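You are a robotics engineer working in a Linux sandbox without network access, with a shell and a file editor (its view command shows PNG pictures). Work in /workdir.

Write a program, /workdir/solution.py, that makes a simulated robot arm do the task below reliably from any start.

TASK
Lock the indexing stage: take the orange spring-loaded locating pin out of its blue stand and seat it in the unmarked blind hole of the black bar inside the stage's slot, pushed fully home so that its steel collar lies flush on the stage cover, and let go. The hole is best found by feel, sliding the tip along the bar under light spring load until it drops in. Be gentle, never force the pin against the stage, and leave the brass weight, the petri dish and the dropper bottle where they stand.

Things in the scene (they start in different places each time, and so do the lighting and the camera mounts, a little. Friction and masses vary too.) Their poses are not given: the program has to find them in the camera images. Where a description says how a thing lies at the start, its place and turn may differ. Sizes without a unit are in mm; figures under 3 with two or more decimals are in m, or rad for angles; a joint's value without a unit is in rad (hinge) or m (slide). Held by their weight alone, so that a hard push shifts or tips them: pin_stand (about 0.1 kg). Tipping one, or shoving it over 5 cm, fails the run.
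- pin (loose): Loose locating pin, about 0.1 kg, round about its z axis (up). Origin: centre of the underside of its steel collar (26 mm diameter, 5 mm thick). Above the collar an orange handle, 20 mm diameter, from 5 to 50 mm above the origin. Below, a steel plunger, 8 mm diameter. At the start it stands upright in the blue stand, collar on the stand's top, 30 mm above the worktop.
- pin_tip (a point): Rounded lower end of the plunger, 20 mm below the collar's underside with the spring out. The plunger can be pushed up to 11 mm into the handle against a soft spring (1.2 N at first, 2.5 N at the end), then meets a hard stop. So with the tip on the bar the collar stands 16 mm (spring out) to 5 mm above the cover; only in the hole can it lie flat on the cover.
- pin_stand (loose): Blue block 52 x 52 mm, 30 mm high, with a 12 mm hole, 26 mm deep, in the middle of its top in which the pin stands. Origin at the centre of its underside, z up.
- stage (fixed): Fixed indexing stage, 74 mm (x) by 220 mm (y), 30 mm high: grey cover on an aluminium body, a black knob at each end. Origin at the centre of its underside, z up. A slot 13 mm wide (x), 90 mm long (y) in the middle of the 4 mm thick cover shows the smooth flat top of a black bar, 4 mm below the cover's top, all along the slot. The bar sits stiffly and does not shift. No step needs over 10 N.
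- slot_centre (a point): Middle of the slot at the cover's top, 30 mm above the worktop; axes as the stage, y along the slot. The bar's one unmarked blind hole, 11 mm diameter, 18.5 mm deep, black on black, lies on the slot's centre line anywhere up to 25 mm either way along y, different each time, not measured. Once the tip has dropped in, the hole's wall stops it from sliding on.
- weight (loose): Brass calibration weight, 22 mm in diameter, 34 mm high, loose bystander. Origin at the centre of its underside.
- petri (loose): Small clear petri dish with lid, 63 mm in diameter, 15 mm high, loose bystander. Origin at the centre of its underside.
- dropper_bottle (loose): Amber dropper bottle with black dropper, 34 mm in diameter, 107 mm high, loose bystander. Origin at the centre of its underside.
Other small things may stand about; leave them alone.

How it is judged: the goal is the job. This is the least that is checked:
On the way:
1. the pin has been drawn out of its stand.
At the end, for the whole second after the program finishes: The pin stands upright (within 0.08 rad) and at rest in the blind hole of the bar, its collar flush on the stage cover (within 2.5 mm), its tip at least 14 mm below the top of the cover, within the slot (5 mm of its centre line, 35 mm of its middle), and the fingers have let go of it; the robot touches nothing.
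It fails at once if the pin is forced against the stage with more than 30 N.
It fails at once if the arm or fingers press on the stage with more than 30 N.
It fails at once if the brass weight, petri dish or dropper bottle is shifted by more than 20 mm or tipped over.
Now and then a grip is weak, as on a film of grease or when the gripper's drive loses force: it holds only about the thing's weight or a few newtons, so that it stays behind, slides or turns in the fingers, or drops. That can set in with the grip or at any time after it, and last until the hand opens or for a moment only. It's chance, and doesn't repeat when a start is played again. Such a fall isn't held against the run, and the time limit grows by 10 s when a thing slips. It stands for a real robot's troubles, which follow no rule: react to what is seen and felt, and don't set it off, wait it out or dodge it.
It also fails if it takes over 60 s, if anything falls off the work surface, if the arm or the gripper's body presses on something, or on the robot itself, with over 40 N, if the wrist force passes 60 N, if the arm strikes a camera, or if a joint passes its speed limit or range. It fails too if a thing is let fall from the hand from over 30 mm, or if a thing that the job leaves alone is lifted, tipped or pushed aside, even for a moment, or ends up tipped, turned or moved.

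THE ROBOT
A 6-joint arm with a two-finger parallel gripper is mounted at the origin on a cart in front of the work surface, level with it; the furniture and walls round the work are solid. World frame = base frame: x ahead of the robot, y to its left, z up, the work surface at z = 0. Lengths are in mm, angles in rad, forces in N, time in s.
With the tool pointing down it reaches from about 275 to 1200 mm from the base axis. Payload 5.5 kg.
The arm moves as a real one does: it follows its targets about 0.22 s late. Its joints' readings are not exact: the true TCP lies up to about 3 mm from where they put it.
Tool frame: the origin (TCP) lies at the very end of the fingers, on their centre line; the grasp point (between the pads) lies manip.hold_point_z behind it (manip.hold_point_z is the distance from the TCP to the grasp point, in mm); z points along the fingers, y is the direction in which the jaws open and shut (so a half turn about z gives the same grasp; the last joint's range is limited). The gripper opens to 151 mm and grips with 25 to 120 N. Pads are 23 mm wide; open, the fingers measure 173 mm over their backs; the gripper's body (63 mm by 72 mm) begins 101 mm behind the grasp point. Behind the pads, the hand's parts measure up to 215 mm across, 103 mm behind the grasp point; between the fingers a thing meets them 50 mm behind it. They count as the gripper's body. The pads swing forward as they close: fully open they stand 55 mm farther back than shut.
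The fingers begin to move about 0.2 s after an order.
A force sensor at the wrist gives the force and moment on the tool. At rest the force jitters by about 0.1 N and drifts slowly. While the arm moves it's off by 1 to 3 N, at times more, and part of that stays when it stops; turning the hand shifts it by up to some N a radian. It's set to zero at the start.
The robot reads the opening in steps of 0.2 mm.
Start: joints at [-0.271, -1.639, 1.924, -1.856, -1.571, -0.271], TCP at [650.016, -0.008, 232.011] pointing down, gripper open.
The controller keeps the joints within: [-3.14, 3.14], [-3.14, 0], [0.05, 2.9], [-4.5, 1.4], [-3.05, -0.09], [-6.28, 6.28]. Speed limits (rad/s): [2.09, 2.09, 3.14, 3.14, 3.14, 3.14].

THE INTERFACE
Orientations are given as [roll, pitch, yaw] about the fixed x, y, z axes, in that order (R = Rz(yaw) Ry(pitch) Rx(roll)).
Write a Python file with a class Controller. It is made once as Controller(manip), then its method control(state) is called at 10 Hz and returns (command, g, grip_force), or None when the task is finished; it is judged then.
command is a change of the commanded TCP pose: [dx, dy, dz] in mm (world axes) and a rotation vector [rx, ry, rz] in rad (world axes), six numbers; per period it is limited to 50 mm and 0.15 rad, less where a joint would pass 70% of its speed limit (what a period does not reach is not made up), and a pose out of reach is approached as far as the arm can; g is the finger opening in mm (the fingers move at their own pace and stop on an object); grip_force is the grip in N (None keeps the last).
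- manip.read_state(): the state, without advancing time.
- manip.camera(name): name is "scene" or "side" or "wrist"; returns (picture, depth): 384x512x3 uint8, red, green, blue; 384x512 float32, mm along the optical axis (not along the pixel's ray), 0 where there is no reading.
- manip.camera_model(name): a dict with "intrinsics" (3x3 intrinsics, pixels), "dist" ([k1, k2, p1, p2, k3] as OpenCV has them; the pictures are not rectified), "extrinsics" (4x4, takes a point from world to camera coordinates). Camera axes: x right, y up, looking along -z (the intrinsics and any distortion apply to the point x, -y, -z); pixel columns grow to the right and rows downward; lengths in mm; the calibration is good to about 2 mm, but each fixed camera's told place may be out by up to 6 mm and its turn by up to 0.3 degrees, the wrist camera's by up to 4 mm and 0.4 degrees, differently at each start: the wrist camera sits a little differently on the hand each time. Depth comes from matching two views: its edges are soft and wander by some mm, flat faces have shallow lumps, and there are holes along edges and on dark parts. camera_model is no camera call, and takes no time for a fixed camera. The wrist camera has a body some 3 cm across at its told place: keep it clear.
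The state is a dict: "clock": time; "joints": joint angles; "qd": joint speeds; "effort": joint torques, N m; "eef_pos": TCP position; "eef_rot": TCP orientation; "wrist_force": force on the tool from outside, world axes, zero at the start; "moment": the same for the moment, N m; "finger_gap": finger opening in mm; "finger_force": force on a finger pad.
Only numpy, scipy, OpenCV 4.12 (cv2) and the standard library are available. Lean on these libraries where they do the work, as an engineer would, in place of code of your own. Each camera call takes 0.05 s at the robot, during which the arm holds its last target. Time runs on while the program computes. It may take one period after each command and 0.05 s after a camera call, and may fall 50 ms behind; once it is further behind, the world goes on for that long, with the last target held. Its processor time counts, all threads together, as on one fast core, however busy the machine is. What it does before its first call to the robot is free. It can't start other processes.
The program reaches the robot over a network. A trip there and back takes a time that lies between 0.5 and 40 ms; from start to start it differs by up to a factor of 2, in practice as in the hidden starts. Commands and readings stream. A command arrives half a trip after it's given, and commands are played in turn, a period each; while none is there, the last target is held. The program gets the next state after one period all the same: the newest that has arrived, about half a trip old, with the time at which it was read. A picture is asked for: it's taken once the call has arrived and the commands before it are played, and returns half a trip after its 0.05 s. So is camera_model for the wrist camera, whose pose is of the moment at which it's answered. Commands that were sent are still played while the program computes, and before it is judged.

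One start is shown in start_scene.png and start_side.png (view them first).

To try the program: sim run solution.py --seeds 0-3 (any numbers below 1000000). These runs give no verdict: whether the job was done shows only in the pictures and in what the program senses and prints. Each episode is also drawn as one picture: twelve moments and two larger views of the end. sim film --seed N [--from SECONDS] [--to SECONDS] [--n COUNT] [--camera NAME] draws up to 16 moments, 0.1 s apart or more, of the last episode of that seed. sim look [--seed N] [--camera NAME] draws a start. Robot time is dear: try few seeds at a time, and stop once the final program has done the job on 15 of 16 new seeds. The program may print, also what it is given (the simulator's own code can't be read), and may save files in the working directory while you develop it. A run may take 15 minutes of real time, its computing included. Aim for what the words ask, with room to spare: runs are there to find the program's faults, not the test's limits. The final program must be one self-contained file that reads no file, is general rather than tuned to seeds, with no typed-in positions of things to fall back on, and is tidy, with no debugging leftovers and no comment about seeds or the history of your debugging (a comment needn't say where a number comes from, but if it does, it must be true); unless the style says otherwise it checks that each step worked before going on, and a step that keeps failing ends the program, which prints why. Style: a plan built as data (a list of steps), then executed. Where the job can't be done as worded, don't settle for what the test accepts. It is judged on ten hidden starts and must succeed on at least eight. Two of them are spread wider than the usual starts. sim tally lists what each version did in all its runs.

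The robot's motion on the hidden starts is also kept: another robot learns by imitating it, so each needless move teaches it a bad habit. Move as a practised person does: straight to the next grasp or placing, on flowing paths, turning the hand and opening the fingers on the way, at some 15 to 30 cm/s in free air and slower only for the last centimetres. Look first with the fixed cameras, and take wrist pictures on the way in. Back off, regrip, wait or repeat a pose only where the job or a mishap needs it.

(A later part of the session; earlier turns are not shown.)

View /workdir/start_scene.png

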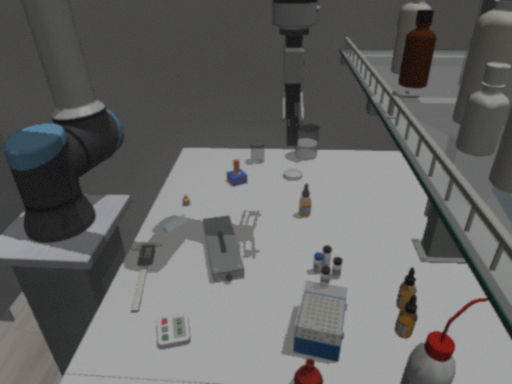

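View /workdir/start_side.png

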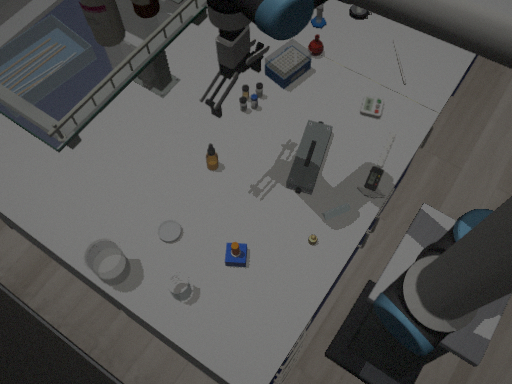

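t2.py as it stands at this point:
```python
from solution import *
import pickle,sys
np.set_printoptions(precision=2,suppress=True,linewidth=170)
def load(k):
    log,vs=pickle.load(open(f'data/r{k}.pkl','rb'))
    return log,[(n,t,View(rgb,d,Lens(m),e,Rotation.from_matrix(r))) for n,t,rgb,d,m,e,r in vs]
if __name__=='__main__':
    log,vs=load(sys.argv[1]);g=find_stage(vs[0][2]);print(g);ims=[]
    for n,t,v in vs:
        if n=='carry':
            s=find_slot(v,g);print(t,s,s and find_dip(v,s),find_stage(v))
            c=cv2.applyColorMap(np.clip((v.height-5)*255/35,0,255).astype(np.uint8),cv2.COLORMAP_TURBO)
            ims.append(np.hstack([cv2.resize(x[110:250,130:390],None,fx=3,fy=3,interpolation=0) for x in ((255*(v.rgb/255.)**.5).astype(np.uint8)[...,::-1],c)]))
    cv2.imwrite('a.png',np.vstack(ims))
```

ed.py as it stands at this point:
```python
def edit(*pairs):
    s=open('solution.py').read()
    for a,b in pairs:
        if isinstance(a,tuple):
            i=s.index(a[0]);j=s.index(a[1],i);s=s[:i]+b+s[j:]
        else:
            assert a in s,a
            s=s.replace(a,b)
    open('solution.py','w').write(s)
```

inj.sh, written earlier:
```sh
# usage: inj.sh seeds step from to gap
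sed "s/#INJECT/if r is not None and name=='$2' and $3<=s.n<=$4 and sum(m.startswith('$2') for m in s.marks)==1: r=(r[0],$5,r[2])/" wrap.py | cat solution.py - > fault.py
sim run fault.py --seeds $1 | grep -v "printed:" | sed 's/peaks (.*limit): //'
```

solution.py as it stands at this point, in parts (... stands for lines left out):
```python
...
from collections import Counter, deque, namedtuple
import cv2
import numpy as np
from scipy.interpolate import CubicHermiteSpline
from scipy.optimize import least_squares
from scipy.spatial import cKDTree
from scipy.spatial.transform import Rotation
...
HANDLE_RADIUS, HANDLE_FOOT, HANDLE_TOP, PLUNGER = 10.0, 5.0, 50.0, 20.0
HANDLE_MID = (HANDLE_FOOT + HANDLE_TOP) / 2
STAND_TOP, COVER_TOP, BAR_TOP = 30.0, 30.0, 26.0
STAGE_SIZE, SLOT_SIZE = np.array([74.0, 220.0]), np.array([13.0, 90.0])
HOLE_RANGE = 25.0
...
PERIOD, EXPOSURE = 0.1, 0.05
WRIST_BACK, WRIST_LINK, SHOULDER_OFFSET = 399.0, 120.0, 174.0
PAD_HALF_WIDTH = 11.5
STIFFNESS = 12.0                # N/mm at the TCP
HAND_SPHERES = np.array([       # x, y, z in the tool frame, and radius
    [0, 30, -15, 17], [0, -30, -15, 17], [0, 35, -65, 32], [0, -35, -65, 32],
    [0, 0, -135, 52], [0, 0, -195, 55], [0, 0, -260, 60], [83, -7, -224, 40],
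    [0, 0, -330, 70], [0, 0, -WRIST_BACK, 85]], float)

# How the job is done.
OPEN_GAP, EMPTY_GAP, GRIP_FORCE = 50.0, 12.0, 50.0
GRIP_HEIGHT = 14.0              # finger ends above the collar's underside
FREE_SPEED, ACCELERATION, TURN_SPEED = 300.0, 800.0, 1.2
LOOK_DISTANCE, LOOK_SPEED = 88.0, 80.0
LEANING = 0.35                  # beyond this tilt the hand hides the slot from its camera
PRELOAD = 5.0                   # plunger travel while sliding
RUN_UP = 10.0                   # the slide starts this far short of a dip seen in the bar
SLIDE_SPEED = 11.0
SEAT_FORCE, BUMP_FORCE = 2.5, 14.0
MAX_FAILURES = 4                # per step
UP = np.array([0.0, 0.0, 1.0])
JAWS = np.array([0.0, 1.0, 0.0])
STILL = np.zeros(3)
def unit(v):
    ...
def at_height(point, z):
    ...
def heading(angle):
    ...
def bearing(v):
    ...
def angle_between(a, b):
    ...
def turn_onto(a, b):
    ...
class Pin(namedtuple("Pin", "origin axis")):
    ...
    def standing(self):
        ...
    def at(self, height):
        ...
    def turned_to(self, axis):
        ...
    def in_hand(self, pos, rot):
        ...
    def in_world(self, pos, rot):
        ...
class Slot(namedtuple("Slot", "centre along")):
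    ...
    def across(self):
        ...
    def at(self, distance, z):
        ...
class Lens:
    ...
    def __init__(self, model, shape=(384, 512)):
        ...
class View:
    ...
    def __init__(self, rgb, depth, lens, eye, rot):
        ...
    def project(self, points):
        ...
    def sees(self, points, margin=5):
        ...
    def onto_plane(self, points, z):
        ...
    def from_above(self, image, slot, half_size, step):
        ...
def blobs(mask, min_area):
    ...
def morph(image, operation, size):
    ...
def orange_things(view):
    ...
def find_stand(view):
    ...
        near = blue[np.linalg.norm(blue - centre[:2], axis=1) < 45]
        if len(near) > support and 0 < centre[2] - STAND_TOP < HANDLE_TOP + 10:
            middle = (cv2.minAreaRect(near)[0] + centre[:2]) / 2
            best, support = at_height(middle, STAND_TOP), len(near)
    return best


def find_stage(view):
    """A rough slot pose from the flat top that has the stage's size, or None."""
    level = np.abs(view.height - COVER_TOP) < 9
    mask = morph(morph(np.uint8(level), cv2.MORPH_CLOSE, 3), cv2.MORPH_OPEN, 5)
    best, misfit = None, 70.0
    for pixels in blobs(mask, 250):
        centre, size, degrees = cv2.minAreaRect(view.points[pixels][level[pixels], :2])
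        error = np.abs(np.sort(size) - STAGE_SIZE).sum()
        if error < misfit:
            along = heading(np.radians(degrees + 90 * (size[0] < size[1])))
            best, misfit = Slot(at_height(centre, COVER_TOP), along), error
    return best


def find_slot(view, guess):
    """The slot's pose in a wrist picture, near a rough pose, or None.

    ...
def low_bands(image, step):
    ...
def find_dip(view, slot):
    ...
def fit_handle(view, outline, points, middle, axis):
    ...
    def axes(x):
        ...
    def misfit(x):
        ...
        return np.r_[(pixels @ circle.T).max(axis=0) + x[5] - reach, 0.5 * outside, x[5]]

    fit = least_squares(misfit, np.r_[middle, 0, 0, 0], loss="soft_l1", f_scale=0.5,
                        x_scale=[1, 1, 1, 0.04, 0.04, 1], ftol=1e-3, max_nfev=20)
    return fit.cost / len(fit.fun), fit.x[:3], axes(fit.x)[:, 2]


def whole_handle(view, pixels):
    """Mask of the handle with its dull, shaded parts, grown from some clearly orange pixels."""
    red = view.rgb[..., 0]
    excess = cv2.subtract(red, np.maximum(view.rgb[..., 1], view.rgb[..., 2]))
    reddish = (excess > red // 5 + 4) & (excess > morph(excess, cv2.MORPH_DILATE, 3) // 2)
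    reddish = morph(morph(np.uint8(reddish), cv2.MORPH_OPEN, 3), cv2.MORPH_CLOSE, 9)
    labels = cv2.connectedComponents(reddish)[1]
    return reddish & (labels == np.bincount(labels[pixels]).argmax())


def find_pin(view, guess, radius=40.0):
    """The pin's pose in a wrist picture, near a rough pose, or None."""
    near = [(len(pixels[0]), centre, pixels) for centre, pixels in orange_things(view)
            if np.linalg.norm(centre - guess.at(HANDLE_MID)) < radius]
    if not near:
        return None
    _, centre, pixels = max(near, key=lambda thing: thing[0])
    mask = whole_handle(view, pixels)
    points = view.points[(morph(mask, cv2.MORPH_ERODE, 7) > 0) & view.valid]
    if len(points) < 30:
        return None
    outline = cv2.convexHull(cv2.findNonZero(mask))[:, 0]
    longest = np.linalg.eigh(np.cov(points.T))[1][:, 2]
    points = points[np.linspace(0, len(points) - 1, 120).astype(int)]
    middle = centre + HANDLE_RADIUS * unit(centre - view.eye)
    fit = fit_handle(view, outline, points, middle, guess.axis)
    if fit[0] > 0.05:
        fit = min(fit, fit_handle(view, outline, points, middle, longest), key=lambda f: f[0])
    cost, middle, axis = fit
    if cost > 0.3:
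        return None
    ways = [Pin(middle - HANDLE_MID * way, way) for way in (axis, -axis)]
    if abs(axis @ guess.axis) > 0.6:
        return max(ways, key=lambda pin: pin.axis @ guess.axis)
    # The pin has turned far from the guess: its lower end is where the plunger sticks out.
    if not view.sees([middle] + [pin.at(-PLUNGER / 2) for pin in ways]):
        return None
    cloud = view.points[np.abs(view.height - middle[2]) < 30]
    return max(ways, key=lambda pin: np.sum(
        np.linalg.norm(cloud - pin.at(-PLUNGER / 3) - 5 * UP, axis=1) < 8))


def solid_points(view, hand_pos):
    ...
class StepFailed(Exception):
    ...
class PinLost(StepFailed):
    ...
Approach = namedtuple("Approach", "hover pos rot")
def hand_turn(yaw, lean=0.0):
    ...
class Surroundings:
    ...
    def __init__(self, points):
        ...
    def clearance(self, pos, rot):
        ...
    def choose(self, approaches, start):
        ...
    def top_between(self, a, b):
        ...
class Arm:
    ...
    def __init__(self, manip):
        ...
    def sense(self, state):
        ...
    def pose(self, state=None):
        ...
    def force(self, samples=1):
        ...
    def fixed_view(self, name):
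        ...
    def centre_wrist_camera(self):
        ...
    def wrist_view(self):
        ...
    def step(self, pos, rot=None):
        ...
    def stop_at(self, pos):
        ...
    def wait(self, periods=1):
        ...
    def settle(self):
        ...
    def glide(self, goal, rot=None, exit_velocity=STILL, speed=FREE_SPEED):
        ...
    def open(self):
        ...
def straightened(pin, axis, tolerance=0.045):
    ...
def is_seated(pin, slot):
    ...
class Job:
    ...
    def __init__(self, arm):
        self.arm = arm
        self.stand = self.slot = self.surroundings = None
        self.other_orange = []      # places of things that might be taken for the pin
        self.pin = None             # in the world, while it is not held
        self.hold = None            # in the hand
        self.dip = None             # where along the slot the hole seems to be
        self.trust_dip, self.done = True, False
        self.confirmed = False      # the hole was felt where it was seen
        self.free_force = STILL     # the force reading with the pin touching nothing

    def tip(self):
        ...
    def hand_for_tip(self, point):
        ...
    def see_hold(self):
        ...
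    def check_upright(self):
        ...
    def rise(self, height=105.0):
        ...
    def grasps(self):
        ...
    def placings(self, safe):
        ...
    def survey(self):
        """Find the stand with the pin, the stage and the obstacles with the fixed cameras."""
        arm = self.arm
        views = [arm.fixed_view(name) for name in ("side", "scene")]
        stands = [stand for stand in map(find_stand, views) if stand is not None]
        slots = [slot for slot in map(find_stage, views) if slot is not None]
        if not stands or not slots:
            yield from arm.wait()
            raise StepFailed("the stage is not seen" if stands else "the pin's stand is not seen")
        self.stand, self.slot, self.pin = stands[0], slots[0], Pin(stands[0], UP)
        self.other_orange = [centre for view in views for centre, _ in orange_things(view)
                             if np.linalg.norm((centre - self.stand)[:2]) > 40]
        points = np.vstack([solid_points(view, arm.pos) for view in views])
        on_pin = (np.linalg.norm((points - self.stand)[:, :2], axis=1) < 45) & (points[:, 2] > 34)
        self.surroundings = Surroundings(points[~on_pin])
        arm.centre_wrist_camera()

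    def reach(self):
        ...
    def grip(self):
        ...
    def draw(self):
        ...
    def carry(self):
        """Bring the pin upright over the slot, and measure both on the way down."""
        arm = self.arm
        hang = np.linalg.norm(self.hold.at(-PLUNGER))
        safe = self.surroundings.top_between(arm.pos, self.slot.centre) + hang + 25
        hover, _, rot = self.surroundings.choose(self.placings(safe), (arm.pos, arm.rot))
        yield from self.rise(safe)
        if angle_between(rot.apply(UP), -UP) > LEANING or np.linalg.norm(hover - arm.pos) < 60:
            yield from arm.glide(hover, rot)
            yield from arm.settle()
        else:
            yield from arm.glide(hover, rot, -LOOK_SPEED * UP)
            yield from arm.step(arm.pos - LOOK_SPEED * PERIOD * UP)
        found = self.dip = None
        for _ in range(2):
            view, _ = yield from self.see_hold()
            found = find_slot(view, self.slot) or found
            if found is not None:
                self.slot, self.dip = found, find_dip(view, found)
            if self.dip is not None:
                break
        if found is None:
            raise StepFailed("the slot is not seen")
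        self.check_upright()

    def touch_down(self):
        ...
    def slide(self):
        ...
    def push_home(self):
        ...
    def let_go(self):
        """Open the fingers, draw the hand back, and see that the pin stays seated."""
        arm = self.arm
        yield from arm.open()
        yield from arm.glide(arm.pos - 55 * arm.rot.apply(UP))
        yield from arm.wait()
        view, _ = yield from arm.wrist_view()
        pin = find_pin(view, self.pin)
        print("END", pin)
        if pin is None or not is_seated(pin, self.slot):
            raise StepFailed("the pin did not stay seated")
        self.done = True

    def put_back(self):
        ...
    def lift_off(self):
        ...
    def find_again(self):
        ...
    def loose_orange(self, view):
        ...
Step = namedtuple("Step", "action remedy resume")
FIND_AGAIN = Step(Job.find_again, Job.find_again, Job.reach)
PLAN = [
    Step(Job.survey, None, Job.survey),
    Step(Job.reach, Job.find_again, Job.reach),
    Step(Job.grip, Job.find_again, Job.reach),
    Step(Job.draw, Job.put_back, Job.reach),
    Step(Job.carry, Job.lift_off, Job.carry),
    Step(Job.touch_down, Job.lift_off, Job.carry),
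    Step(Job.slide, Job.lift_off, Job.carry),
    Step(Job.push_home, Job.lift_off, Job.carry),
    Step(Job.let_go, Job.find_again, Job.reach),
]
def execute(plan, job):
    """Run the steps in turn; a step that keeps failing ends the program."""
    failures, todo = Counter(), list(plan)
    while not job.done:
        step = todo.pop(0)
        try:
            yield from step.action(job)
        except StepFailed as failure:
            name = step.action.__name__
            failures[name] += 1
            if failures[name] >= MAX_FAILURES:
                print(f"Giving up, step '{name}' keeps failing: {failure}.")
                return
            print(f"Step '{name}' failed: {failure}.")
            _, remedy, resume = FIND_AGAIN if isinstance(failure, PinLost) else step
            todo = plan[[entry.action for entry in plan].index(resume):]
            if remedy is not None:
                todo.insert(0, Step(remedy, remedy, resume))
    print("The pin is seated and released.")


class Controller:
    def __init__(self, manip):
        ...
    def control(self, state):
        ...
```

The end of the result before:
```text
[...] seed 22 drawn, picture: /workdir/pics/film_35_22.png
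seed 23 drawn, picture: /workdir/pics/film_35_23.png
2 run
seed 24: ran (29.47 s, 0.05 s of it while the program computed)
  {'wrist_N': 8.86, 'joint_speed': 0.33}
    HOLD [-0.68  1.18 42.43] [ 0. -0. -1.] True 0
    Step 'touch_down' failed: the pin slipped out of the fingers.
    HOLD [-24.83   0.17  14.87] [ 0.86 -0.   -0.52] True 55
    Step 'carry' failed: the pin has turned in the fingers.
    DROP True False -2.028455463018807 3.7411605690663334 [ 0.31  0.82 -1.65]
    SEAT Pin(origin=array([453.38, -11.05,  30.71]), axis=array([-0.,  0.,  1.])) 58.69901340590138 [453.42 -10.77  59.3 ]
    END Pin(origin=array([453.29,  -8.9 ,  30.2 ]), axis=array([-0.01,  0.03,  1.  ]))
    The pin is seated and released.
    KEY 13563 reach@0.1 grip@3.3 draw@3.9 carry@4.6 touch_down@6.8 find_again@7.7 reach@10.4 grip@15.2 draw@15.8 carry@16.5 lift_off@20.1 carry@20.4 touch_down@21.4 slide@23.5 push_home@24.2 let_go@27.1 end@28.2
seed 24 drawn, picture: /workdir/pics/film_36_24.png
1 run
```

```bash
cd /workdir; cat > t7.py <<'E'
from t2 import *
import solution
f=solution.fit_handle
def ff(*a):
    r=f(*a);print('   fit',round(r[0],3),r[1],r[2]);return r
solution.fit_handle=ff
log,vs=load(50655);g=find_stage(vs[0][2]);ims=[]
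for n,t,v in vs:
    if t>19:
        st=min(log,key=lambda l:abs(l[1]['clock']-t+.15))[1]
        print(n,t,st['eef_pos'],st['eef_rot'],[(c.round(),len(p[0])) for c,p in orange_things(v)]);print('  ',find_pin(v,Pin(st['eef_pos']-24*UP,UP),50),n=='carry' and find_slot(v,g));ims.append(v.rgb[...,::-1])
cv2.imwrite('a.png',np.vstack([np.hstack(ims[:3]),np.hstack(ims[3:6])]))
log,vs=load(125)
for n,st,c in log[::3]:
    if 12<st['clock']<18: print(round(st['clock'],1),st['joints'],st['qd'],c-st['eef_pos'])
E
python3 t7.py; cp data/r50655.pkl data/rd50655.pkl
```

View /workdir/a.png

```text
carry 19.825 [ 595.4  -244.24  109.85] [ 3.13 -1.36  1.14] [(array([654.,  16.,   6.]), 84), (array([ 590., -258.,  124.]), 1472), (array([ 883., -275.,   42.]), 804)]
   fit 0.038 [ 594.26 -249.55  116.67] [-0.01  0.02  1.  ]
   Pin(origin=array([ 594.66, -250.02,   89.18]), axis=array([-0.01,  0.02,  1.  ])) Slot(centre=array([592.43, -72.34,  30.  ]), along=array([-0.15,  0.99,  0.  ]))
touch_down 21.5917 [593.23 -76.05  82.58] [-3.14 -1.37  1.12] [(array([588., -88.,  97.]), 1513), (array([387., 106.,  12.]), 64)]
   fit 0.055 [592.23 -80.33  88.91] [-0.02 -0.    1.  ]
   fit 0.055 [592.23 -80.33  88.91] [-0.02 -0.    1.  ]
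   Pin(origin=array([592.7 , -80.22,  61.41]), axis=array([-0.02, -0.  ,  1.  ])) False
push_home 23.3583 [593.91 -70.43  61.65] [ 3.14 -1.37  1.13] [(array([589., -84.,  76.]), 1560)]
   fit 0.233 [593.69 -76.38  69.5 ] [ 0.04 -0.01  1.  ]
   fit 0.233 [593.7  -76.38  69.49] [ 0.04 -0.01  1.  ]
   Pin(origin=array([592.73, -75.97,  42.02]), axis=array([ 0.04, -0.01,  1.  ])) False
push_home 24.725 [594.21 -72.14  50.51] [-3.14 -1.37  1.12] [(array([590., -85.,  63.]), 1643)]
   fit 1.751 [594.22 -77.7   60.2 ] [ 0.03 -0.05  1.  ]
   fit 1.924 [598.27 -71.98  65.45] [-0.51 -0.76 -0.39]
   None False
lift_off 25.4917 [594.32 -72.43  94.89] [ 3.14 -1.37  1.13] [(array([589., -86., 111.]), 1495)]
   fit 0.043 [593.26 -77.89 103.73] [-0.02  0.01  1.  ]
   Pin(origin=array([593.71, -78.04,  76.23]), axis=array([-0.02,  0.01,  1.  ])) False
carry 27.25 [ 505.84 -231.13  105.69] [-3.14 -1.37  0.52] [(array([ 861., -344.,   54.]), 148), (array([641.,  25.,  32.]), 103), (array([ 494., -239.,  120.]), 1478)]
   fit 0.033 [ 501.82 -234.94  111.81] [0.01 0.02 1.  ]
   Pin(origin=array([ 501.67, -235.42,   84.32]), axis=array([0.01, 0.02, 1.  ])) None
carry 27.4167 [ 505.51 -231.7   105.56] [-3.14 -1.37  0.52] [(array([ 861., -345.,   53.]), 128), (array([641.,  25.,  32.]), 102), (array([ 494., -239.,  119.]), 1476)]
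   fit 0.033 [ 501.53 -235.53  111.71] [-0.01  0.02  1.  ]
   Pin(origin=array([ 501.78, -236.  ,   84.22]), axis=array([-0.01,  0.02,  1.  ])) None
lift_off 27.7833 [ 505.4  -231.85  107.48] [-3.14 -1.37  0.52] [(array([ 861., -345.,   52.]), 131), (array([641.,  25.,  31.]), 101), (array([ 493., -240.,  122.]), 1484)]
   fit 0.037 [ 501.33 -235.69  114.06] [-0.01  0.01  1.  ]
   Pin(origin=array([ 501.51, -236.06,   86.56]), axis=array([-0.01,  0.01,  1.  ])) False
carry 28.65 [ 505.47 -231.91  107.77] [-3.14 -1.37  0.52] [(array([ 861., -345.,   53.]), 137), (array([641.,  25.,  32.]), 104), (array([ 494., -240.,  121.]), 1483)]
   fit 0.04 [ 501.47 -235.79  113.83] [-0.01  0.02  1.  ]
   Pin(origin=array([ 501.65, -236.34,   86.33]), axis=array([-0.01,  0.02,  1.  ])) None
carry 28.8167 [ 505.48 -231.92  106.76] [-3.14 -1.37  0.52] [(array([ 861., -345.,   53.]), 122), (array([641.,  25.,  32.]), 101), (array([ 494., -240.,  121.]), 1483)]
   fit 0.044 [ 501.54 -235.83  112.91] [-0.    0.02  1.  ]
   Pin(origin=array([ 501.67, -236.46,   85.41]), axis=array([-0.  ,  0.02,  1.  ])) None
lift_off 29.175 [ 505.47 -231.9   108.27] [-3.14 -1.37  0.52] [(array([ 861., -345.,   54.]), 129), (array([641.,  25.,  32.]), 104), (array([ 494., -240.,  123.]), 1477)]
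   fit 0.046 [ 501.49 -235.78  114.87] [-0.01  0.02  1.  ]
   Pin(origin=array([ 501.75, -236.31,   87.37]), axis=array([-0.01,  0.02,  1.  ])) False
carry 30.0417 [ 505.38 -231.87  106.76] [-3.14 -1.37  0.52] [(array([ 861., -344.,   56.]), 157), (array([641.,  25.,  32.]), 101), (array([ 494., -240.,  120.]), 1484)]
   fit 0.035 [ 501.45 -235.53  112.65] [-0.    0.01  1.  ]
   Pin(origin=array([ 501.56, -235.87,   85.15]), axis=array([-0.  ,  0.01,  1.  ])) None
carry 30.2083 [ 505.38 -231.88  106.24] [-3.14 -1.37  0.52] [(array([ 861., -345.,   54.]), 146), (array([641.,  25.,  32.]), 103), (array([ 493., -240.,  120.]), 1484)]
   fit 0.041 [ 501.47 -235.8   112.44] [-0.01  0.02  1.  ]
   Pin(origin=array([ 501.65, -236.44,   84.95]), axis=array([-0.01,  0.02,  1.  ])) None
12.3 [-0.22 -1.85  2.46 -2.1  -1.32  1.24] [-0.   -0.12 -0.09  0.21 -0.   -0.  ] [-0.32  0.08 32.24]
12.6 [-0.22 -1.89  2.42 -2.02 -1.32  1.24] [-0.   -0.17 -0.17  0.33 -0.   -0.  ] [-0.05 -0.66 41.19]
12.9 [-0.23 -1.94  2.38 -1.93 -1.32  1.23] [-0.05 -0.17 -0.11  0.22  0.01 -0.13] [ 0.89 -9.52 31.05]
13.2 [-0.26 -2.    2.37 -1.89 -1.31  1.14] [-0.18 -0.26  0.04  0.05  0.06 -0.48] [  2.44 -20.6   20.43]
13.5 [-0.34 -2.1   2.4  -1.89 -1.28  0.94] [-0.39 -0.37  0.16 -0.02  0.18 -0.88] [  3.89 -29.88  11.14]
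13.8 [-0.51 -2.22  2.46 -1.88 -1.19  0.6 ] [-0.72 -0.44  0.23  0.16  0.4  -1.39] [  5.45 -37.01   3.34]
14.1 [-0.77 -2.34  2.52 -1.77 -1.05  0.09] [-1.02 -0.33  0.18  0.61  0.54 -1.99] [  7.51 -42.42  -1.86]
14.4 [-1.07 -2.37  2.56 -1.55 -0.91 -0.55] [-0.88  0.18  0.05  0.71  0.35 -2.17] [  7.92 -47.01  -4.88]
14.7 [-1.27 -2.22  2.56 -1.39 -0.84 -1.18] [-0.44  0.82 -0.09  0.32  0.12 -1.97] [  6.56 -48.02  -9.03]
15.0 [-1.34 -1.93  2.5  -1.34 -0.83 -1.72] [-0.06  1.04 -0.29  0.12 -0.02 -1.59] [  6.   -45.82 -13.79]
15.3 [-1.33 -1.63  2.39 -1.29 -0.85 -2.15] [ 0.11  0.89 -0.45  0.2  -0.12 -1.28] [  5.75 -41.24 -15.27]
15.6 [-1.28 -1.4   2.24 -1.22 -0.89 -2.49] [ 0.16  0.64 -0.47  0.25 -0.18 -0.99] [  5.02 -34.56 -13.45]
15.9 [-1.23 -1.25  2.11 -1.15 -0.95 -2.74] [ 0.15  0.41 -0.39  0.21 -0.18 -0.7 ] [  3.79 -25.86  -9.95]
16.2 [-1.2  -1.15  2.01 -1.1  -1.   -2.91] [ 0.1   0.23 -0.25  0.13 -0.13 -0.42] [  2.23 -15.02  -5.34]
16.5 [-1.18 -1.11  1.96 -1.07 -1.03 -3.  ] [ 0.03  0.07 -0.08  0.04 -0.04 -0.13] [ 0.81 -4.96 -0.92]
16.8 [-1.17 -1.1   1.95 -1.07 -1.03 -3.01] [ 0.    0.01 -0.01  0.   -0.   -0.01] [ 0.54 -2.89 -0.02]
17.1 [-1.17 -1.1   1.95 -1.07 -1.03 -3.01] [ 0.  0. -0. -0. -0. -0.] [ 0.52 -2.7   0.05]
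17.5 [-1.17 -1.1   1.95 -1.07 -1.03 -3.01] [ 0.   -0.    0.01 -0.    0.   -0.  ] [-2.61  8.16 -0.72]
17.8 [-1.17 -1.11  1.97 -1.08 -1.03 -3.01] [ 0.01 -0.07  0.15 -0.07  0.01  0.  ] [-11.12  34.6   -3.37]
```

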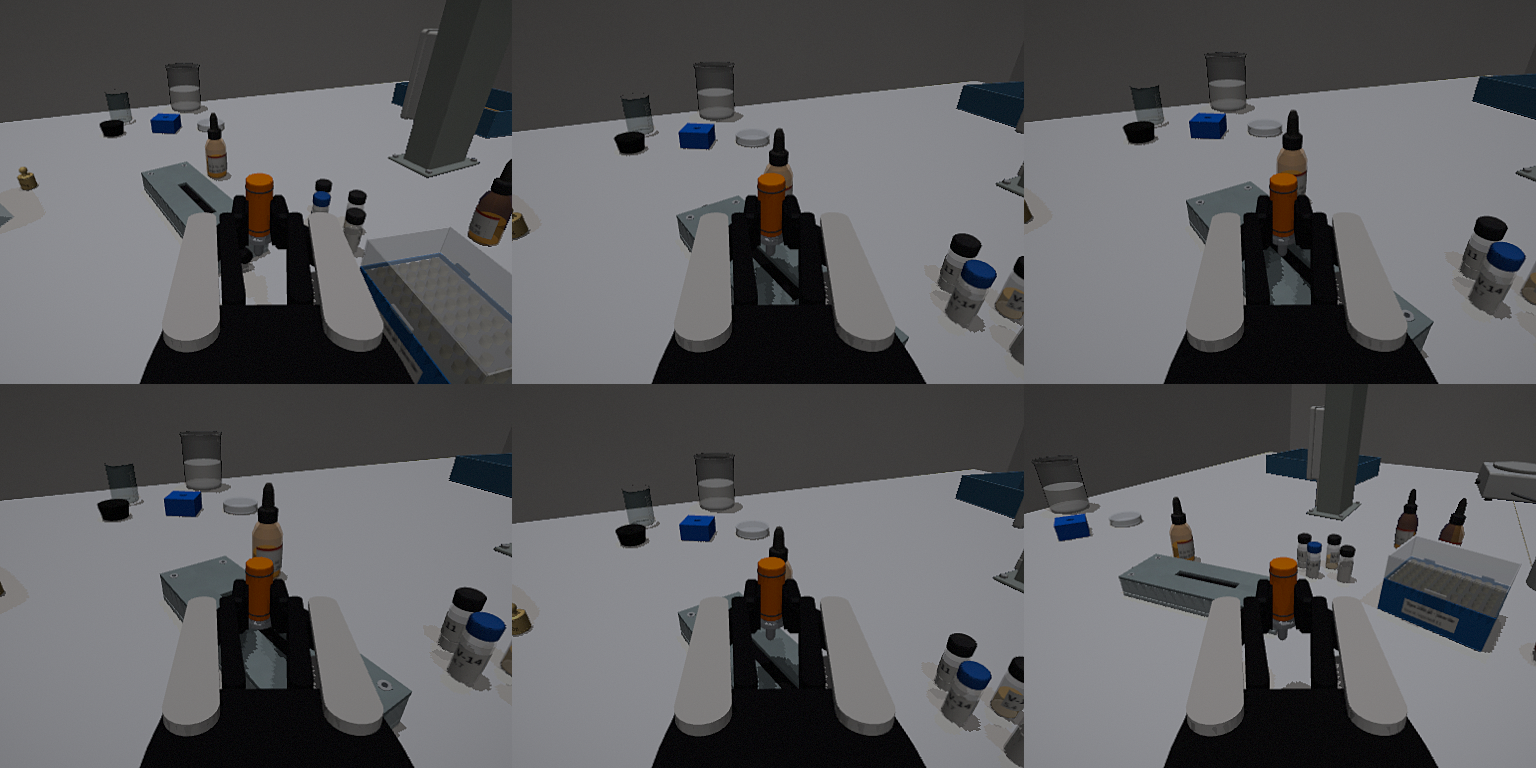

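```bash
cd /workdir; python3 - <<'E'
from ed import edit
import re
edit(
("def whole_handle(view, pixels):","def whole_handle(view, centre, pixels):"),
("mask = whole_handle(view, pixels)","mask = whole_handle(view, centre, pixels)"),
("""    reddish = morph(morph(np.uint8(reddish)""","""    behind = view.depth > (view.eye - centre) @ view.axes[:, 2] + 70
    reddish &= morph(np.uint8(view.valid & ~behind), cv2.MORPH_DILATE, 7) > 0
    reddish = morph(morph(np.uint8(reddish)"""),
("300.0, 800.0, 1.2","300.0, 800.0, 1.05"),
('''def find_stage(view):
    """A rough slot pose from the flat top that has the stage's size, or None."""
    level = np.abs(view.height - COVER_TOP) < 9
    mask = morph(morph(np.uint8(level), cv2.MORPH_CLOSE, 3), cv2.MORPH_OPEN, 5)
    best, misfit = None, 70.0
    for pixels in blobs(mask, 250):
        centre, size, degrees = cv2.minAreaRect(view.points[pixels][level[pixels], :2])
        error = np.abs(np.sort(size) - STAGE_SIZE).sum()
        if error < misfit:
            along = heading(np.radians(degrees + 90 * (size[0] < size[1])))
            best, misfit = Slot(at_height(centre, COVER_TOP), along), error
''','''def find_stage(views):
    """A rough slot pose from the flat top that best has the stage's size, or None."""
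    best, misfit = None, 70.0
    for view in views:
        level = np.abs(view.height - COVER_TOP) < 9
        mask = morph(morph(np.uint8(level), cv2.MORPH_CLOSE, 3), cv2.MORPH_OPEN, 5)
        for pixels in blobs(mask, 250):
            centre, size, degrees = cv2.minAreaRect(view.points[pixels][level[pixels], :2])
            error = np.abs(np.sort(size) - STAGE_SIZE).sum()
            if error < misfit:
                along = heading(np.radians(degrees + 90 * (size[0] < size[1])))
                best, misfit = Slot(at_height(centre, COVER_TOP), along), error
'''),
("""        slots = [slot for slot in map(find_stage, views) if slot is not None]
        if not stands or not slots:""","""        self.slot = find_stage(views)
        if not stands or self.slot is None:"""),
("self.stand, self.slot, self.pin = stands[0], slots[0], Pin","self.stand, self.pin = stands[0], Pin"),
("""        if found is None:
            raise StepFailed("the slot is not seen")
""","""        self.slot_measured |= found is not None
        if not self.slot_measured:
            raise StepFailed("the slot is not seen")
"""),
("        self.trust_dip, self.done = True, False\n","        self.trust_dip = True       # false after a slide that found no hole at the dip\n        self.slot_measured = False  # the wrist camera has seen the slot\n"),
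("with the pin touching nothing\n","with the pin touching nothing\n        self.done = False\n"),
("""        self.done = True
""","""        self.done = True
        print(f"The pin is seated and released; its collar is seen "
              f"{pin.origin[2] - COVER_TOP:+.1f} mm from the cover's top.")
"""),
('    print("The pin is seated and released.")\n',''),
)
s=open('solution.py').read()
s=re.sub(r''' *print\(["'](HOLD|DROP|SEAT|END)["'].*\n''','',s)
open('solution.py','w').write(s)
E
sed -i 's/find_stage(vs\[0\]\[2\])/find_stage([vs[0][2]])/' t*.py; python3 t7.py | grep -A3 ^push | grep fit
sh inj.sh 22 carry 12 15 24; sh inj.sh 25 draw 2 2 20.5; sh inj.sh 26 slide 1 40 19.8;  sh inj.sh 27 carry 3 6 24; sh inj.sh 28 touch_down 6 14 20.5; sed -n '/^class Job/,$p' solution.py
```

```text
   fit 0.087 [593.32 -76.17  69.11] [ 0.01 -0.01  1.  ]
   fit 0.087 [593.33 -76.17  69.1 ] [-0.01  0.01 -1.  ]
   fit 0.046 [593.15 -77.52  57.43] [-0.01  0.01  1.  ]
seed 22: ran (20.37 s, 0.05 s of it while the program computed)
  {'wrist_N': 9.39, 'joint_speed': 0.3}
    Step 'carry' failed: the pin slipped out of the fingers.
    Step 'carry' failed: the slot is not seen.
    Step 'carry' failed: the slot is not seen.
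    Giving up, step 'carry' keeps failing: the slot is not seen.
    KEY 50655 reach@0.1 grip@2.9 draw@3.5 carry@4.2 find_again@6.1 reach@7.6 grip@11.7 draw@12.3 carry@12.9 lift_off@17.4 carry@17.6 lift_off@18.3 carry@18.5 end@19.1
seed 22 drawn, picture: /workdir/pics/film_37_22.png
1 run
seed 25: ran (17.66 s, 0.05 s of it while the program computed)
  {'wrist_N': 9.83, 'joint_speed': 0.28}
    Step 'draw' failed: the grip does not hold.
    The pin is seated and released; its collar is seen -0.2 mm from the cover's top.
    KEY 79563 reach@0.1 grip@3.1 draw@3.7 put_back@4.4 reach@7.4 grip@7.7 draw@8.3 carry@8.9 touch_down@11.2 slide@12.5 push_home@13.5 let_go@15.3 end@16.4
seed 25 drawn, picture: /workdir/pics/film_38_25.png
1 run
seed 26: ran (13.24 s)
  {'wrist_N': 9.06, 'joint_speed': 0.32}
    The pin is seated and released; its collar is seen -0.2 mm from the cover's top.
    KEY 57902 reach@0.0 grip@3.1 draw@3.7 carry@4.4 touch_down@6.9 slide@8.1 push_home@9.2 let_go@10.9 end@11.9
seed 26 drawn, picture: /workdir/pics/film_39_26.png
1 run
seed 27: ran (22.94 s, 0.05 s of it while the program computed)
  {'wrist_N': 8.63, 'joint_speed': 0.27}
    Step 'carry' failed: the pin slipped out of the fingers.
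    The pin is seated and released; its collar is seen +0.1 mm from the cover's top.
    KEY 68327 reach@0.1 grip@2.1 draw@2.7 carry@3.4 find_again@4.3 reach@5.8 grip@10.0 draw@10.6 carry@11.2 touch_down@15.0 slide@16.9 push_home@17.6 let_go@20.6 end@21.6
seed 27 drawn, picture: /workdir/pics/film_40_27.png
1 run
seed 28: ran (38.75 s, 0.05 s of it while the program computed)
  {'wrist_N': 8.13, 'joint_speed': 0.31}
    Step 'draw' failed: the grip does not hold.
    Step 'draw' failed: the pin slipped out of the fingers.
    Step 'slide' failed: the pin slipped out of the fingers.
    Step 'carry' failed: the pin has turned in the fingers.
    The pin is seated and released; its collar is seen +0.3 mm from the cover's top.
    KEY 85782 reach@0.1 grip@3.3 draw@3.9 put_back@4.6 reach@8.0 grip@8.1 draw@8.7 find_again@9.3 reach@10.7 grip@11.4 draw@12.0 carry@12.6 touch_down@15.6 slide@16.9 find_again@17.2 reach@20.0 grip@25.5 draw@26.1 carry@26.8 lift_off@30.4 carry@30.7 touch_down@31.7 slide@33.5 push_home@34.6 let_go@36.4 end@37.4
seed 28 drawn, picture: /workdir/pics/film_41_28.png
1 run
class Job:
    """The steps, and what they know of the scene."""

    def __init__(self, arm):
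        self.arm = arm
        self.stand = self.slot = self.surroundings = None
        self.other_orange = []      # places of things that might be taken for the pin
        self.pin = None             # in the world, while it is not held
        self.hold = None            # in the hand
        self.dip = None             # where along the slot the hole seems to be
        self.trust_dip = True       # false after a slide that found no hole at the dip
        self.slot_measured = False  # the wrist camera has seen the slot
        self.confirmed = False      # the hole was felt where it was seen
        self.free_force = STILL     # the force reading with the pin touching nothing
        self.done = False

    def tip(self):
        """Where the tip would be now with the spring out."""
        return self.hold.in_world(*self.arm.pose()).at(-PLUNGER)

    def hand_for_tip(self, point):
        return point - self.arm.rot.apply(self.hold.at(-PLUNGER))

    def see_hold(self):
        """Measure the pin's pose in the hand; returns the view, and whether it has slipped."""
        view, pose = yield from self.arm.wrist_view()
        pin = find_pin(view, self.hold.in_world(*pose), radius=50)
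        if pin is None:
            raise StepFailed("the pin is not seen in the hand")
        seen = pin.in_hand(*pose)
        seen = seen.turned_to(unit(seen.axis * [1, 0, 1]))      # the pads keep it square to them
        seen = straightened(seen, self.hold.axis)
        slipped = np.linalg.norm(seen.origin - self.hold.origin) > 4
        self.hold = seen
        return view, slipped

    def check_upright(self):
        if angle_between(self.arm.rot.apply(self.hold.axis), UP) > 0.08:
            raise StepFailed("the pin has turned in the fingers")

    def rise(self, height=105.0):
        """Bring a low hand straight up, ready to travel."""
        arm = self.arm
        if arm.pos[2] < height - 15:
            yield from arm.glide(at_height(arm.pos, height), exit_velocity=LOOK_SPEED * UP)

    def grasps(self):
        """Approaches that take the pin by its handle, the most convenient first."""
        pin = self.pin
        if pin.standing:
            yaw = bearing(np.cross(UP, self.arm.rot.apply(JAWS)))
            yaw += (bearing(self.slot.across) - yaw + np.pi / 2) % np.pi - np.pi / 2
            poses = [(pin.at(GRIP_HEIGHT), turn_onto(UP, pin.axis) * hand_turn(yaw + turn))
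                     for turn in (0, 0.4, -0.4, 0.8, -0.8, 1.2, -1.2, np.pi / 2)]
        else:           # lean over the handle's end, so that the pin can be held upright later
            poses = [(pin.at(24) + (PAD_HALF_WIDTH * np.sin(lean) - HANDLE_RADIUS) * UP,
                      hand_turn(bearing(pin.axis), lean)) for lean in (0.65, 0.5, 0.38, 0.26)]
        safe = max(self.surroundings.top_between(self.arm.pos, pin.origin) + 20, 110)
        for pos, rot in poses:
            back = -rot.apply(UP)
            yield Approach(pos + max(LOOK_DISTANCE, (safe - pos[2]) / back[2]) * back, pos, rot)

    def placings(self, safe):
        """Approaches that hold the pin upright in the slot, the most convenient first."""
        slot = self.slot
        lean = -np.arctan2(self.hold.axis[0], -self.hold.axis[2])
        leaning = lean < -LEANING
        # An upright hand has its jaws along the slot; a leaning one leans along it.
        yaw = bearing(slot.along if leaning else slot.across)
        turns = [(hand_turn(yaw + flip + off, lean), abs(off))
                 for flip in (0, np.pi) for off in np.linspace(-1.2, 1.2, 9)]
        turns.sort(key=lambda turn: (turn[0] * self.arm.rot.inv()).magnitude() + 2 * turn[1])
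        for rot, _ in turns:
            pos = slot.centre - rot.apply(self.hold.origin)
            if leaning:     # the hand would hide the slot: look from further back and aside
                jaws = rot.apply(JAWS)
                back = np.clip(-75 * np.tan(lean), 60, 160) * np.cross(jaws, UP)
                aside = np.copysign(55 + 45 * abs(jaws @ slot.along), jaws @ pos) * jaws
                for side in (aside, -aside):
                    yield Approach(at_height(pos + back + side, safe), pos, rot)
            else:
                hover = pos - LOOK_DISTANCE * rot.apply(UP)
                yield Approach(at_height(hover, max(hover[2], safe)), pos, rot)

    def survey(self):
        """Find the stand with the pin, the stage and the obstacles with the fixed cameras."""
        arm = self.arm
        views = [arm.fixed_view(name) for name in ("side", "scene")]
        stands = [stand for stand in map(find_stand, views) if stand is not None]
        self.slot = find_stage(views)
        if not stands or self.slot is None:
            yield from arm.wait()
            raise StepFailed("the stage is not seen" if stands else "the pin's stand is not seen")
        self.stand, self.pin = stands[0], Pin(stands[0], UP)
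        self.other_orange = [centre for view in views for centre, _ in orange_things(view)
                             if np.linalg.norm((centre - self.stand)[:2]) > 40]
        points = np.vstack([solid_points(view, arm.pos) for view in views])
        on_pin = (np.linalg.norm((points - self.stand)[:, :2], axis=1) < 45) & (points[:, 2] > 34)
        self.surroundings = Surroundings(points[~on_pin])
        arm.centre_wrist_camera()

    def reach(self):
        """Swing over the pin, look at it on the way down, and put the fingers round it."""
        arm = self.arm
        arm.gap = OPEN_GAP
        hover, pos, rot = self.surroundings.choose(self.grasps(), (arm.pos, arm.rot))
        ahead = rot.apply(UP)
        if (np.linalg.norm(np.cross(pos - arm.pos, ahead)) > 15
                or (rot * arm.rot.inv()).magnitude() > 0.2):
            yield from self.rise()
            yield from arm.glide(hover, rot, LOOK_SPEED * ahead)
            yield from arm.step(arm.pos + LOOK_SPEED * PERIOD * ahead)
            view, _ = yield from arm.wrist_view()
            pin = find_pin(view, self.pin)
            if pin is None or angle_between(pin.axis, self.pin.axis) > 0.3:
                raise StepFailed("the pin is not where it was expected")
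            pos = pos + pin.at(HANDLE_MID) - self.pin.at(HANDLE_MID)
            self.pin = pin.turned_to(self.pin.axis)
        yield from arm.glide(pos, rot, speed=150)

    def grip(self):
        """Close the fingers, giving way if they press down as they swing forward."""
        arm = self.arm
        yield from arm.wait()
        arm.gap = 0.0
        for _ in range(10):
            rise = 0.15 + max(arm.force()[2] - 5, 0) / (2 * STIFFNESS)
            yield from arm.step(arm.pos + rise * UP)
            gap = arm.state["finger_gap"]
            if gap < EMPTY_GAP:
                break
            if gap < 2 * HANDLE_RADIUS + 2 and arm.state["finger_force"] > GRIP_FORCE / 2:
                self.hold, arm.holding = self.pin.in_hand(*arm.pose()), True
                return
        raise StepFailed("the fingers have no firm grip on the handle")

    def draw(self):
        """Lift the pin straight out, and see whether it comes along with the fingers."""
        arm = self.arm
        way = self.pin.axis if self.pin.standing else UP
        yield from arm.glide(arm.pos + 50 * way, exit_velocity=LOOK_SPEED * UP, speed=150)
        _, slipped = yield from self.see_hold()
        weak = slipped or arm.state["finger_force"] < GRIP_FORCE / 2
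        if weak and self.pin.standing and np.linalg.norm(self.pin.origin - self.stand) < 25:
            raise StepFailed("the grip does not hold")

    def carry(self):
        """Bring the pin upright over the slot, and measure both on the way down."""
        arm = self.arm
        hang = np.linalg.norm(self.hold.at(-PLUNGER))
        safe = self.surroundings.top_between(arm.pos, self.slot.centre) + hang + 25
        hover, _, rot = self.surroundings.choose(self.placings(safe), (arm.pos, arm.rot))
        yield from self.rise(safe)
        if angle_between(rot.apply(UP), -UP) > LEANING or np.linalg.norm(hover - arm.pos) < 60:
            yield from arm.glide(hover, rot)
            yield from arm.settle()
        else:
            yield from arm.glide(hover, rot, -LOOK_SPEED * UP)
            yield from arm.step(arm.pos - LOOK_SPEED * PERIOD * UP)
        found = self.dip = None
        for _ in range(2):
            view, _ = yield from self.see_hold()
            found = find_slot(view, self.slot) or found
            if found is not None:
                self.slot, self.dip = found, find_dip(view, found)
            if self.dip is not None:
                break
        self.slot_measured |= found is not None
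        if not self.slot_measured:
            raise StepFailed("the slot is not seen")
        self.check_upright()

    def touch_down(self):
        """Set the tip on the bar, short of the hole, and load the spring lightly."""
        arm = self.arm
        if not self.trust_dip:
            self.dip = None
        if self.dip is not None and self.dip < 0:
            self.slot, self.dip = Slot(self.slot.centre, -self.slot.along), -self.dip
        start = -HOLE_RANGE - 7 if self.dip is None else self.dip - RUN_UP
        yield from arm.glide(self.hand_for_tip(self.slot.at(start, COVER_TOP + 5)),
                             exit_velocity=-30 * UP, speed=180)
        yield from self.see_hold()
        self.check_upright()
        readings = [arm.force()]
        loaded = self.hand_for_tip(self.slot.at(start, BAR_TOP - PRELOAD))
        for point in np.r_[np.linspace(arm.pos, loaded, 5)[1:], [loaded] * 3]:
            yield from arm.step(at_height(point, max(point[2], loaded[2])))
            if self.tip()[2] > BAR_TOP + 2:
                readings.append(arm.force())
            self.free_force = np.mean(readings[-3:], axis=0)
            if np.linalg.norm(arm.force() - self.free_force) > 5:
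                yield from arm.stop_at(arm.pose()[0] + UP)
                raise StepFailed("the pin meets more than its spring's force")

    def slide(self):
        """Slide the tip along the bar until the spring lets go or the hole's wall stops it."""
        arm, slot = self.arm, self.slot
        readings = [arm.force()]
        end = (HOLE_RANGE if self.dip is None else self.dip) + 7
        while (place := (self.tip() - slot.centre) @ slot.along) < end:
            force = arm.force()
            change = force - np.median(readings[-12:], axis=0)
            readings.append(force)
            dropped = change[2] < -1.1 and force[2] - self.free_force[2] < 1.2
            stopped = change @ slot.along < -2.0
            if len(readings) > 4 and (dropped or stopped):
                felt = place - 2.5 if stopped else place + 1.0
                self.confirmed = self.dip is not None and abs(felt - self.dip) < 3.5
                hole = (felt + 2 * self.dip) / 3 if self.confirmed else felt
                lead = (arm.pos - arm.pose()[0]) @ slot.along
                yield from arm.stop_at(arm.pos + (hole - place - lead) * slot.along)
                return
            aside = (arm.force(2) - self.free_force) @ slot.across
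            give = 0.25 * np.sign(aside) * (abs(aside) > 1.0) * slot.across
            yield from arm.step(arm.pos + give + SLIDE_SPEED * PERIOD * slot.along)
        self.trust_dip = self.dip is None
        raise StepFailed("the tip did not drop in along the bar")

    def push_home(self):
        """Lower the collar onto the cover, giving way sideways, and see that it lies flush."""
        arm = self.arm
        yield from self.see_hold()
        home = self.hand_for_tip(self.slot.at(0, COVER_TOP - PLUNGER))[2]
        while arm.pos[2] > home - 3:
            force = arm.force() - self.free_force
            if force[2] > SEAT_FORCE:
                yield from arm.stop_at(at_height(arm.pos, arm.pose()[0][2]))
                break
            sideways = at_height(force, 0)
            give = 0.25 * unit(sideways) if np.linalg.norm(sideways) > 1.5 else STILL
            speed = np.clip(6 * (arm.pos[2] - home - 0.5), 2.5, 18 if self.confirmed else 5)
            yield from arm.step(arm.pos + give - speed * PERIOD * UP)
        yield from arm.wait()
        yield from self.see_hold()
        self.pin = self.hold.in_world(*arm.pose())
        if not is_seated(self.pin, self.slot):
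            raise StepFailed("the collar is not flush on the cover")

    def let_go(self):
        """Open the fingers, draw the hand back, and see that the pin stays seated."""
        arm = self.arm
        yield from arm.open()
        yield from arm.glide(arm.pos - 55 * arm.rot.apply(UP))
        yield from arm.wait()
        view, _ = yield from arm.wrist_view()
        pin = find_pin(view, self.pin)
        if pin is None or not is_seated(pin, self.slot):
            raise StepFailed("the pin did not stay seated")
        self.done = True
        print(f"The pin is seated and released; its collar is seen "
              f"{pin.origin[2] - COVER_TOP:+.1f} mm from the cover's top.")

    def put_back(self):
        """Stand a badly held pin in its stand again, and let go for a fresh grip."""
        arm = self.arm
        yield from arm.settle()
        yield from self.see_hold()
        rot = turn_onto(arm.rot.apply(self.hold.axis), self.pin.axis) * arm.rot
        goal = self.pin.at(3) - rot.apply(self.hold.origin)
        if np.linalg.norm((goal - arm.pos)[:2]) > 2:
            yield from arm.glide(at_height(goal, arm.pos[2]), rot)
        yield from arm.glide(goal, rot, speed=50)
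        yield from self.find_again()

    def lift_off(self):
        """Raise the held pin clear of the stage, and see how it sits in the hand."""
        arm = self.arm
        yield from arm.glide(at_height(arm.pos, max(arm.pos[2], COVER_TOP + LOOK_DISTANCE)))
        yield from self.see_hold()

    def find_again(self):
        """Open the hand, and find where the pin has come to rest."""
        arm = self.arm
        yield from arm.settle()
        yield from arm.open()
        last = None
        for _ in range(25):
            view, _ = yield from arm.wrist_view()
            place = self.loose_orange(view)
            pin = None if place is None else find_pin(view, Pin(place - HANDLE_MID * UP, UP))
            if pin is not None and last is not None:
                if np.linalg.norm(pin.at(HANDLE_MID) - last.at(HANDLE_MID)) < 1.0:
                    self.pin = straightened(pin, UP, 0.06)
                    if is_seated(pin, self.slot):
                        yield from self.let_go()
                    return
            last = pin
            if pin is not None:
                yield from arm.wait()
                continue
            for name in ("side", "scene"):
                if place is None:
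                    place = self.loose_orange(arm.fixed_view(name))
            if place is None:
                raise StepFailed("the pin is nowhere to be seen")
            rot = hand_turn(bearing(np.cross(UP, arm.rot.apply(JAWS))))
            yield from self.rise()
            yield from arm.glide(at_height(place - rot.apply([30, 0, 0]), 150), rot)
            yield from arm.settle()
        raise StepFailed("the pin is not seen at rest")

    def loose_orange(self, view):
        """The place of the orange thing nearest to the hand that is no bystander, or None."""
        places = [centre for centre, pixels in orange_things(view)
                  if centre[2] < 110 and 8 <= np.median(view.hsv[pixels][:, 0]) <= 16
                  and all(np.linalg.norm(centre - other) > 25 for other in self.other_orange)]
        return min(places, key=lambda place: np.linalg.norm(place - self.arm.pos), default=None)


# ------------------------------------------------------------------ the plan

# After a failure the step's remedy is run, and the plan is taken up again at `resume`.
Step = namedtuple("Step", "action remedy resume")

FIND_AGAIN = Step(Job.find_again, Job.find_again, Job.reach)
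PLAN = [
    Step(Job.survey, None, Job.survey),
    Step(Job.reach, Job.find_again, Job.reach),
    Step(Job.grip, Job.find_again, Job.reach),
    Step(Job.draw, Job.put_back, Job.reach),
    Step(Job.carry, Job.lift_off, Job.carry),
    Step(Job.touch_down, Job.lift_off, Job.carry),
    Step(Job.slide, Job.lift_off, Job.carry),
    Step(Job.push_home, Job.lift_off, Job.carry),
    Step(Job.let_go, Job.find_again, Job.reach),
]


def execute(plan, job):
    """Run the steps in turn; a step that keeps failing ends the program."""
    failures, todo = Counter(), list(plan)
    while not job.done:
        step = todo.pop(0)
        try:
            yield from step.action(job)
        except StepFailed as failure:
            name = step.action.__name__
            failures[name] += 1
            if failures[name] >= MAX_FAILURES:
                print(f"Giving up, step '{name}' keeps failing: {failure}.")
                return
            print(f"Step '{name}' failed: {failure}.")
            _, remedy, resume = FIND_AGAIN if isinstance(failure, PinLost) else step
            todo = plan[[entry.action for entry in plan].index(resume):]
            if remedy is not None:
                todo.insert(0, Step(remedy, remedy, resume))


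class Controller:
    def __init__(self, manip):
        cv2.setNumThreads(1)
        self.arm = Arm(manip)
        self.commands = execute(PLAN, Job(self.arm))

    def control(self, state):
        self.arm.sense(state)
        return next(self.commands, None)
```

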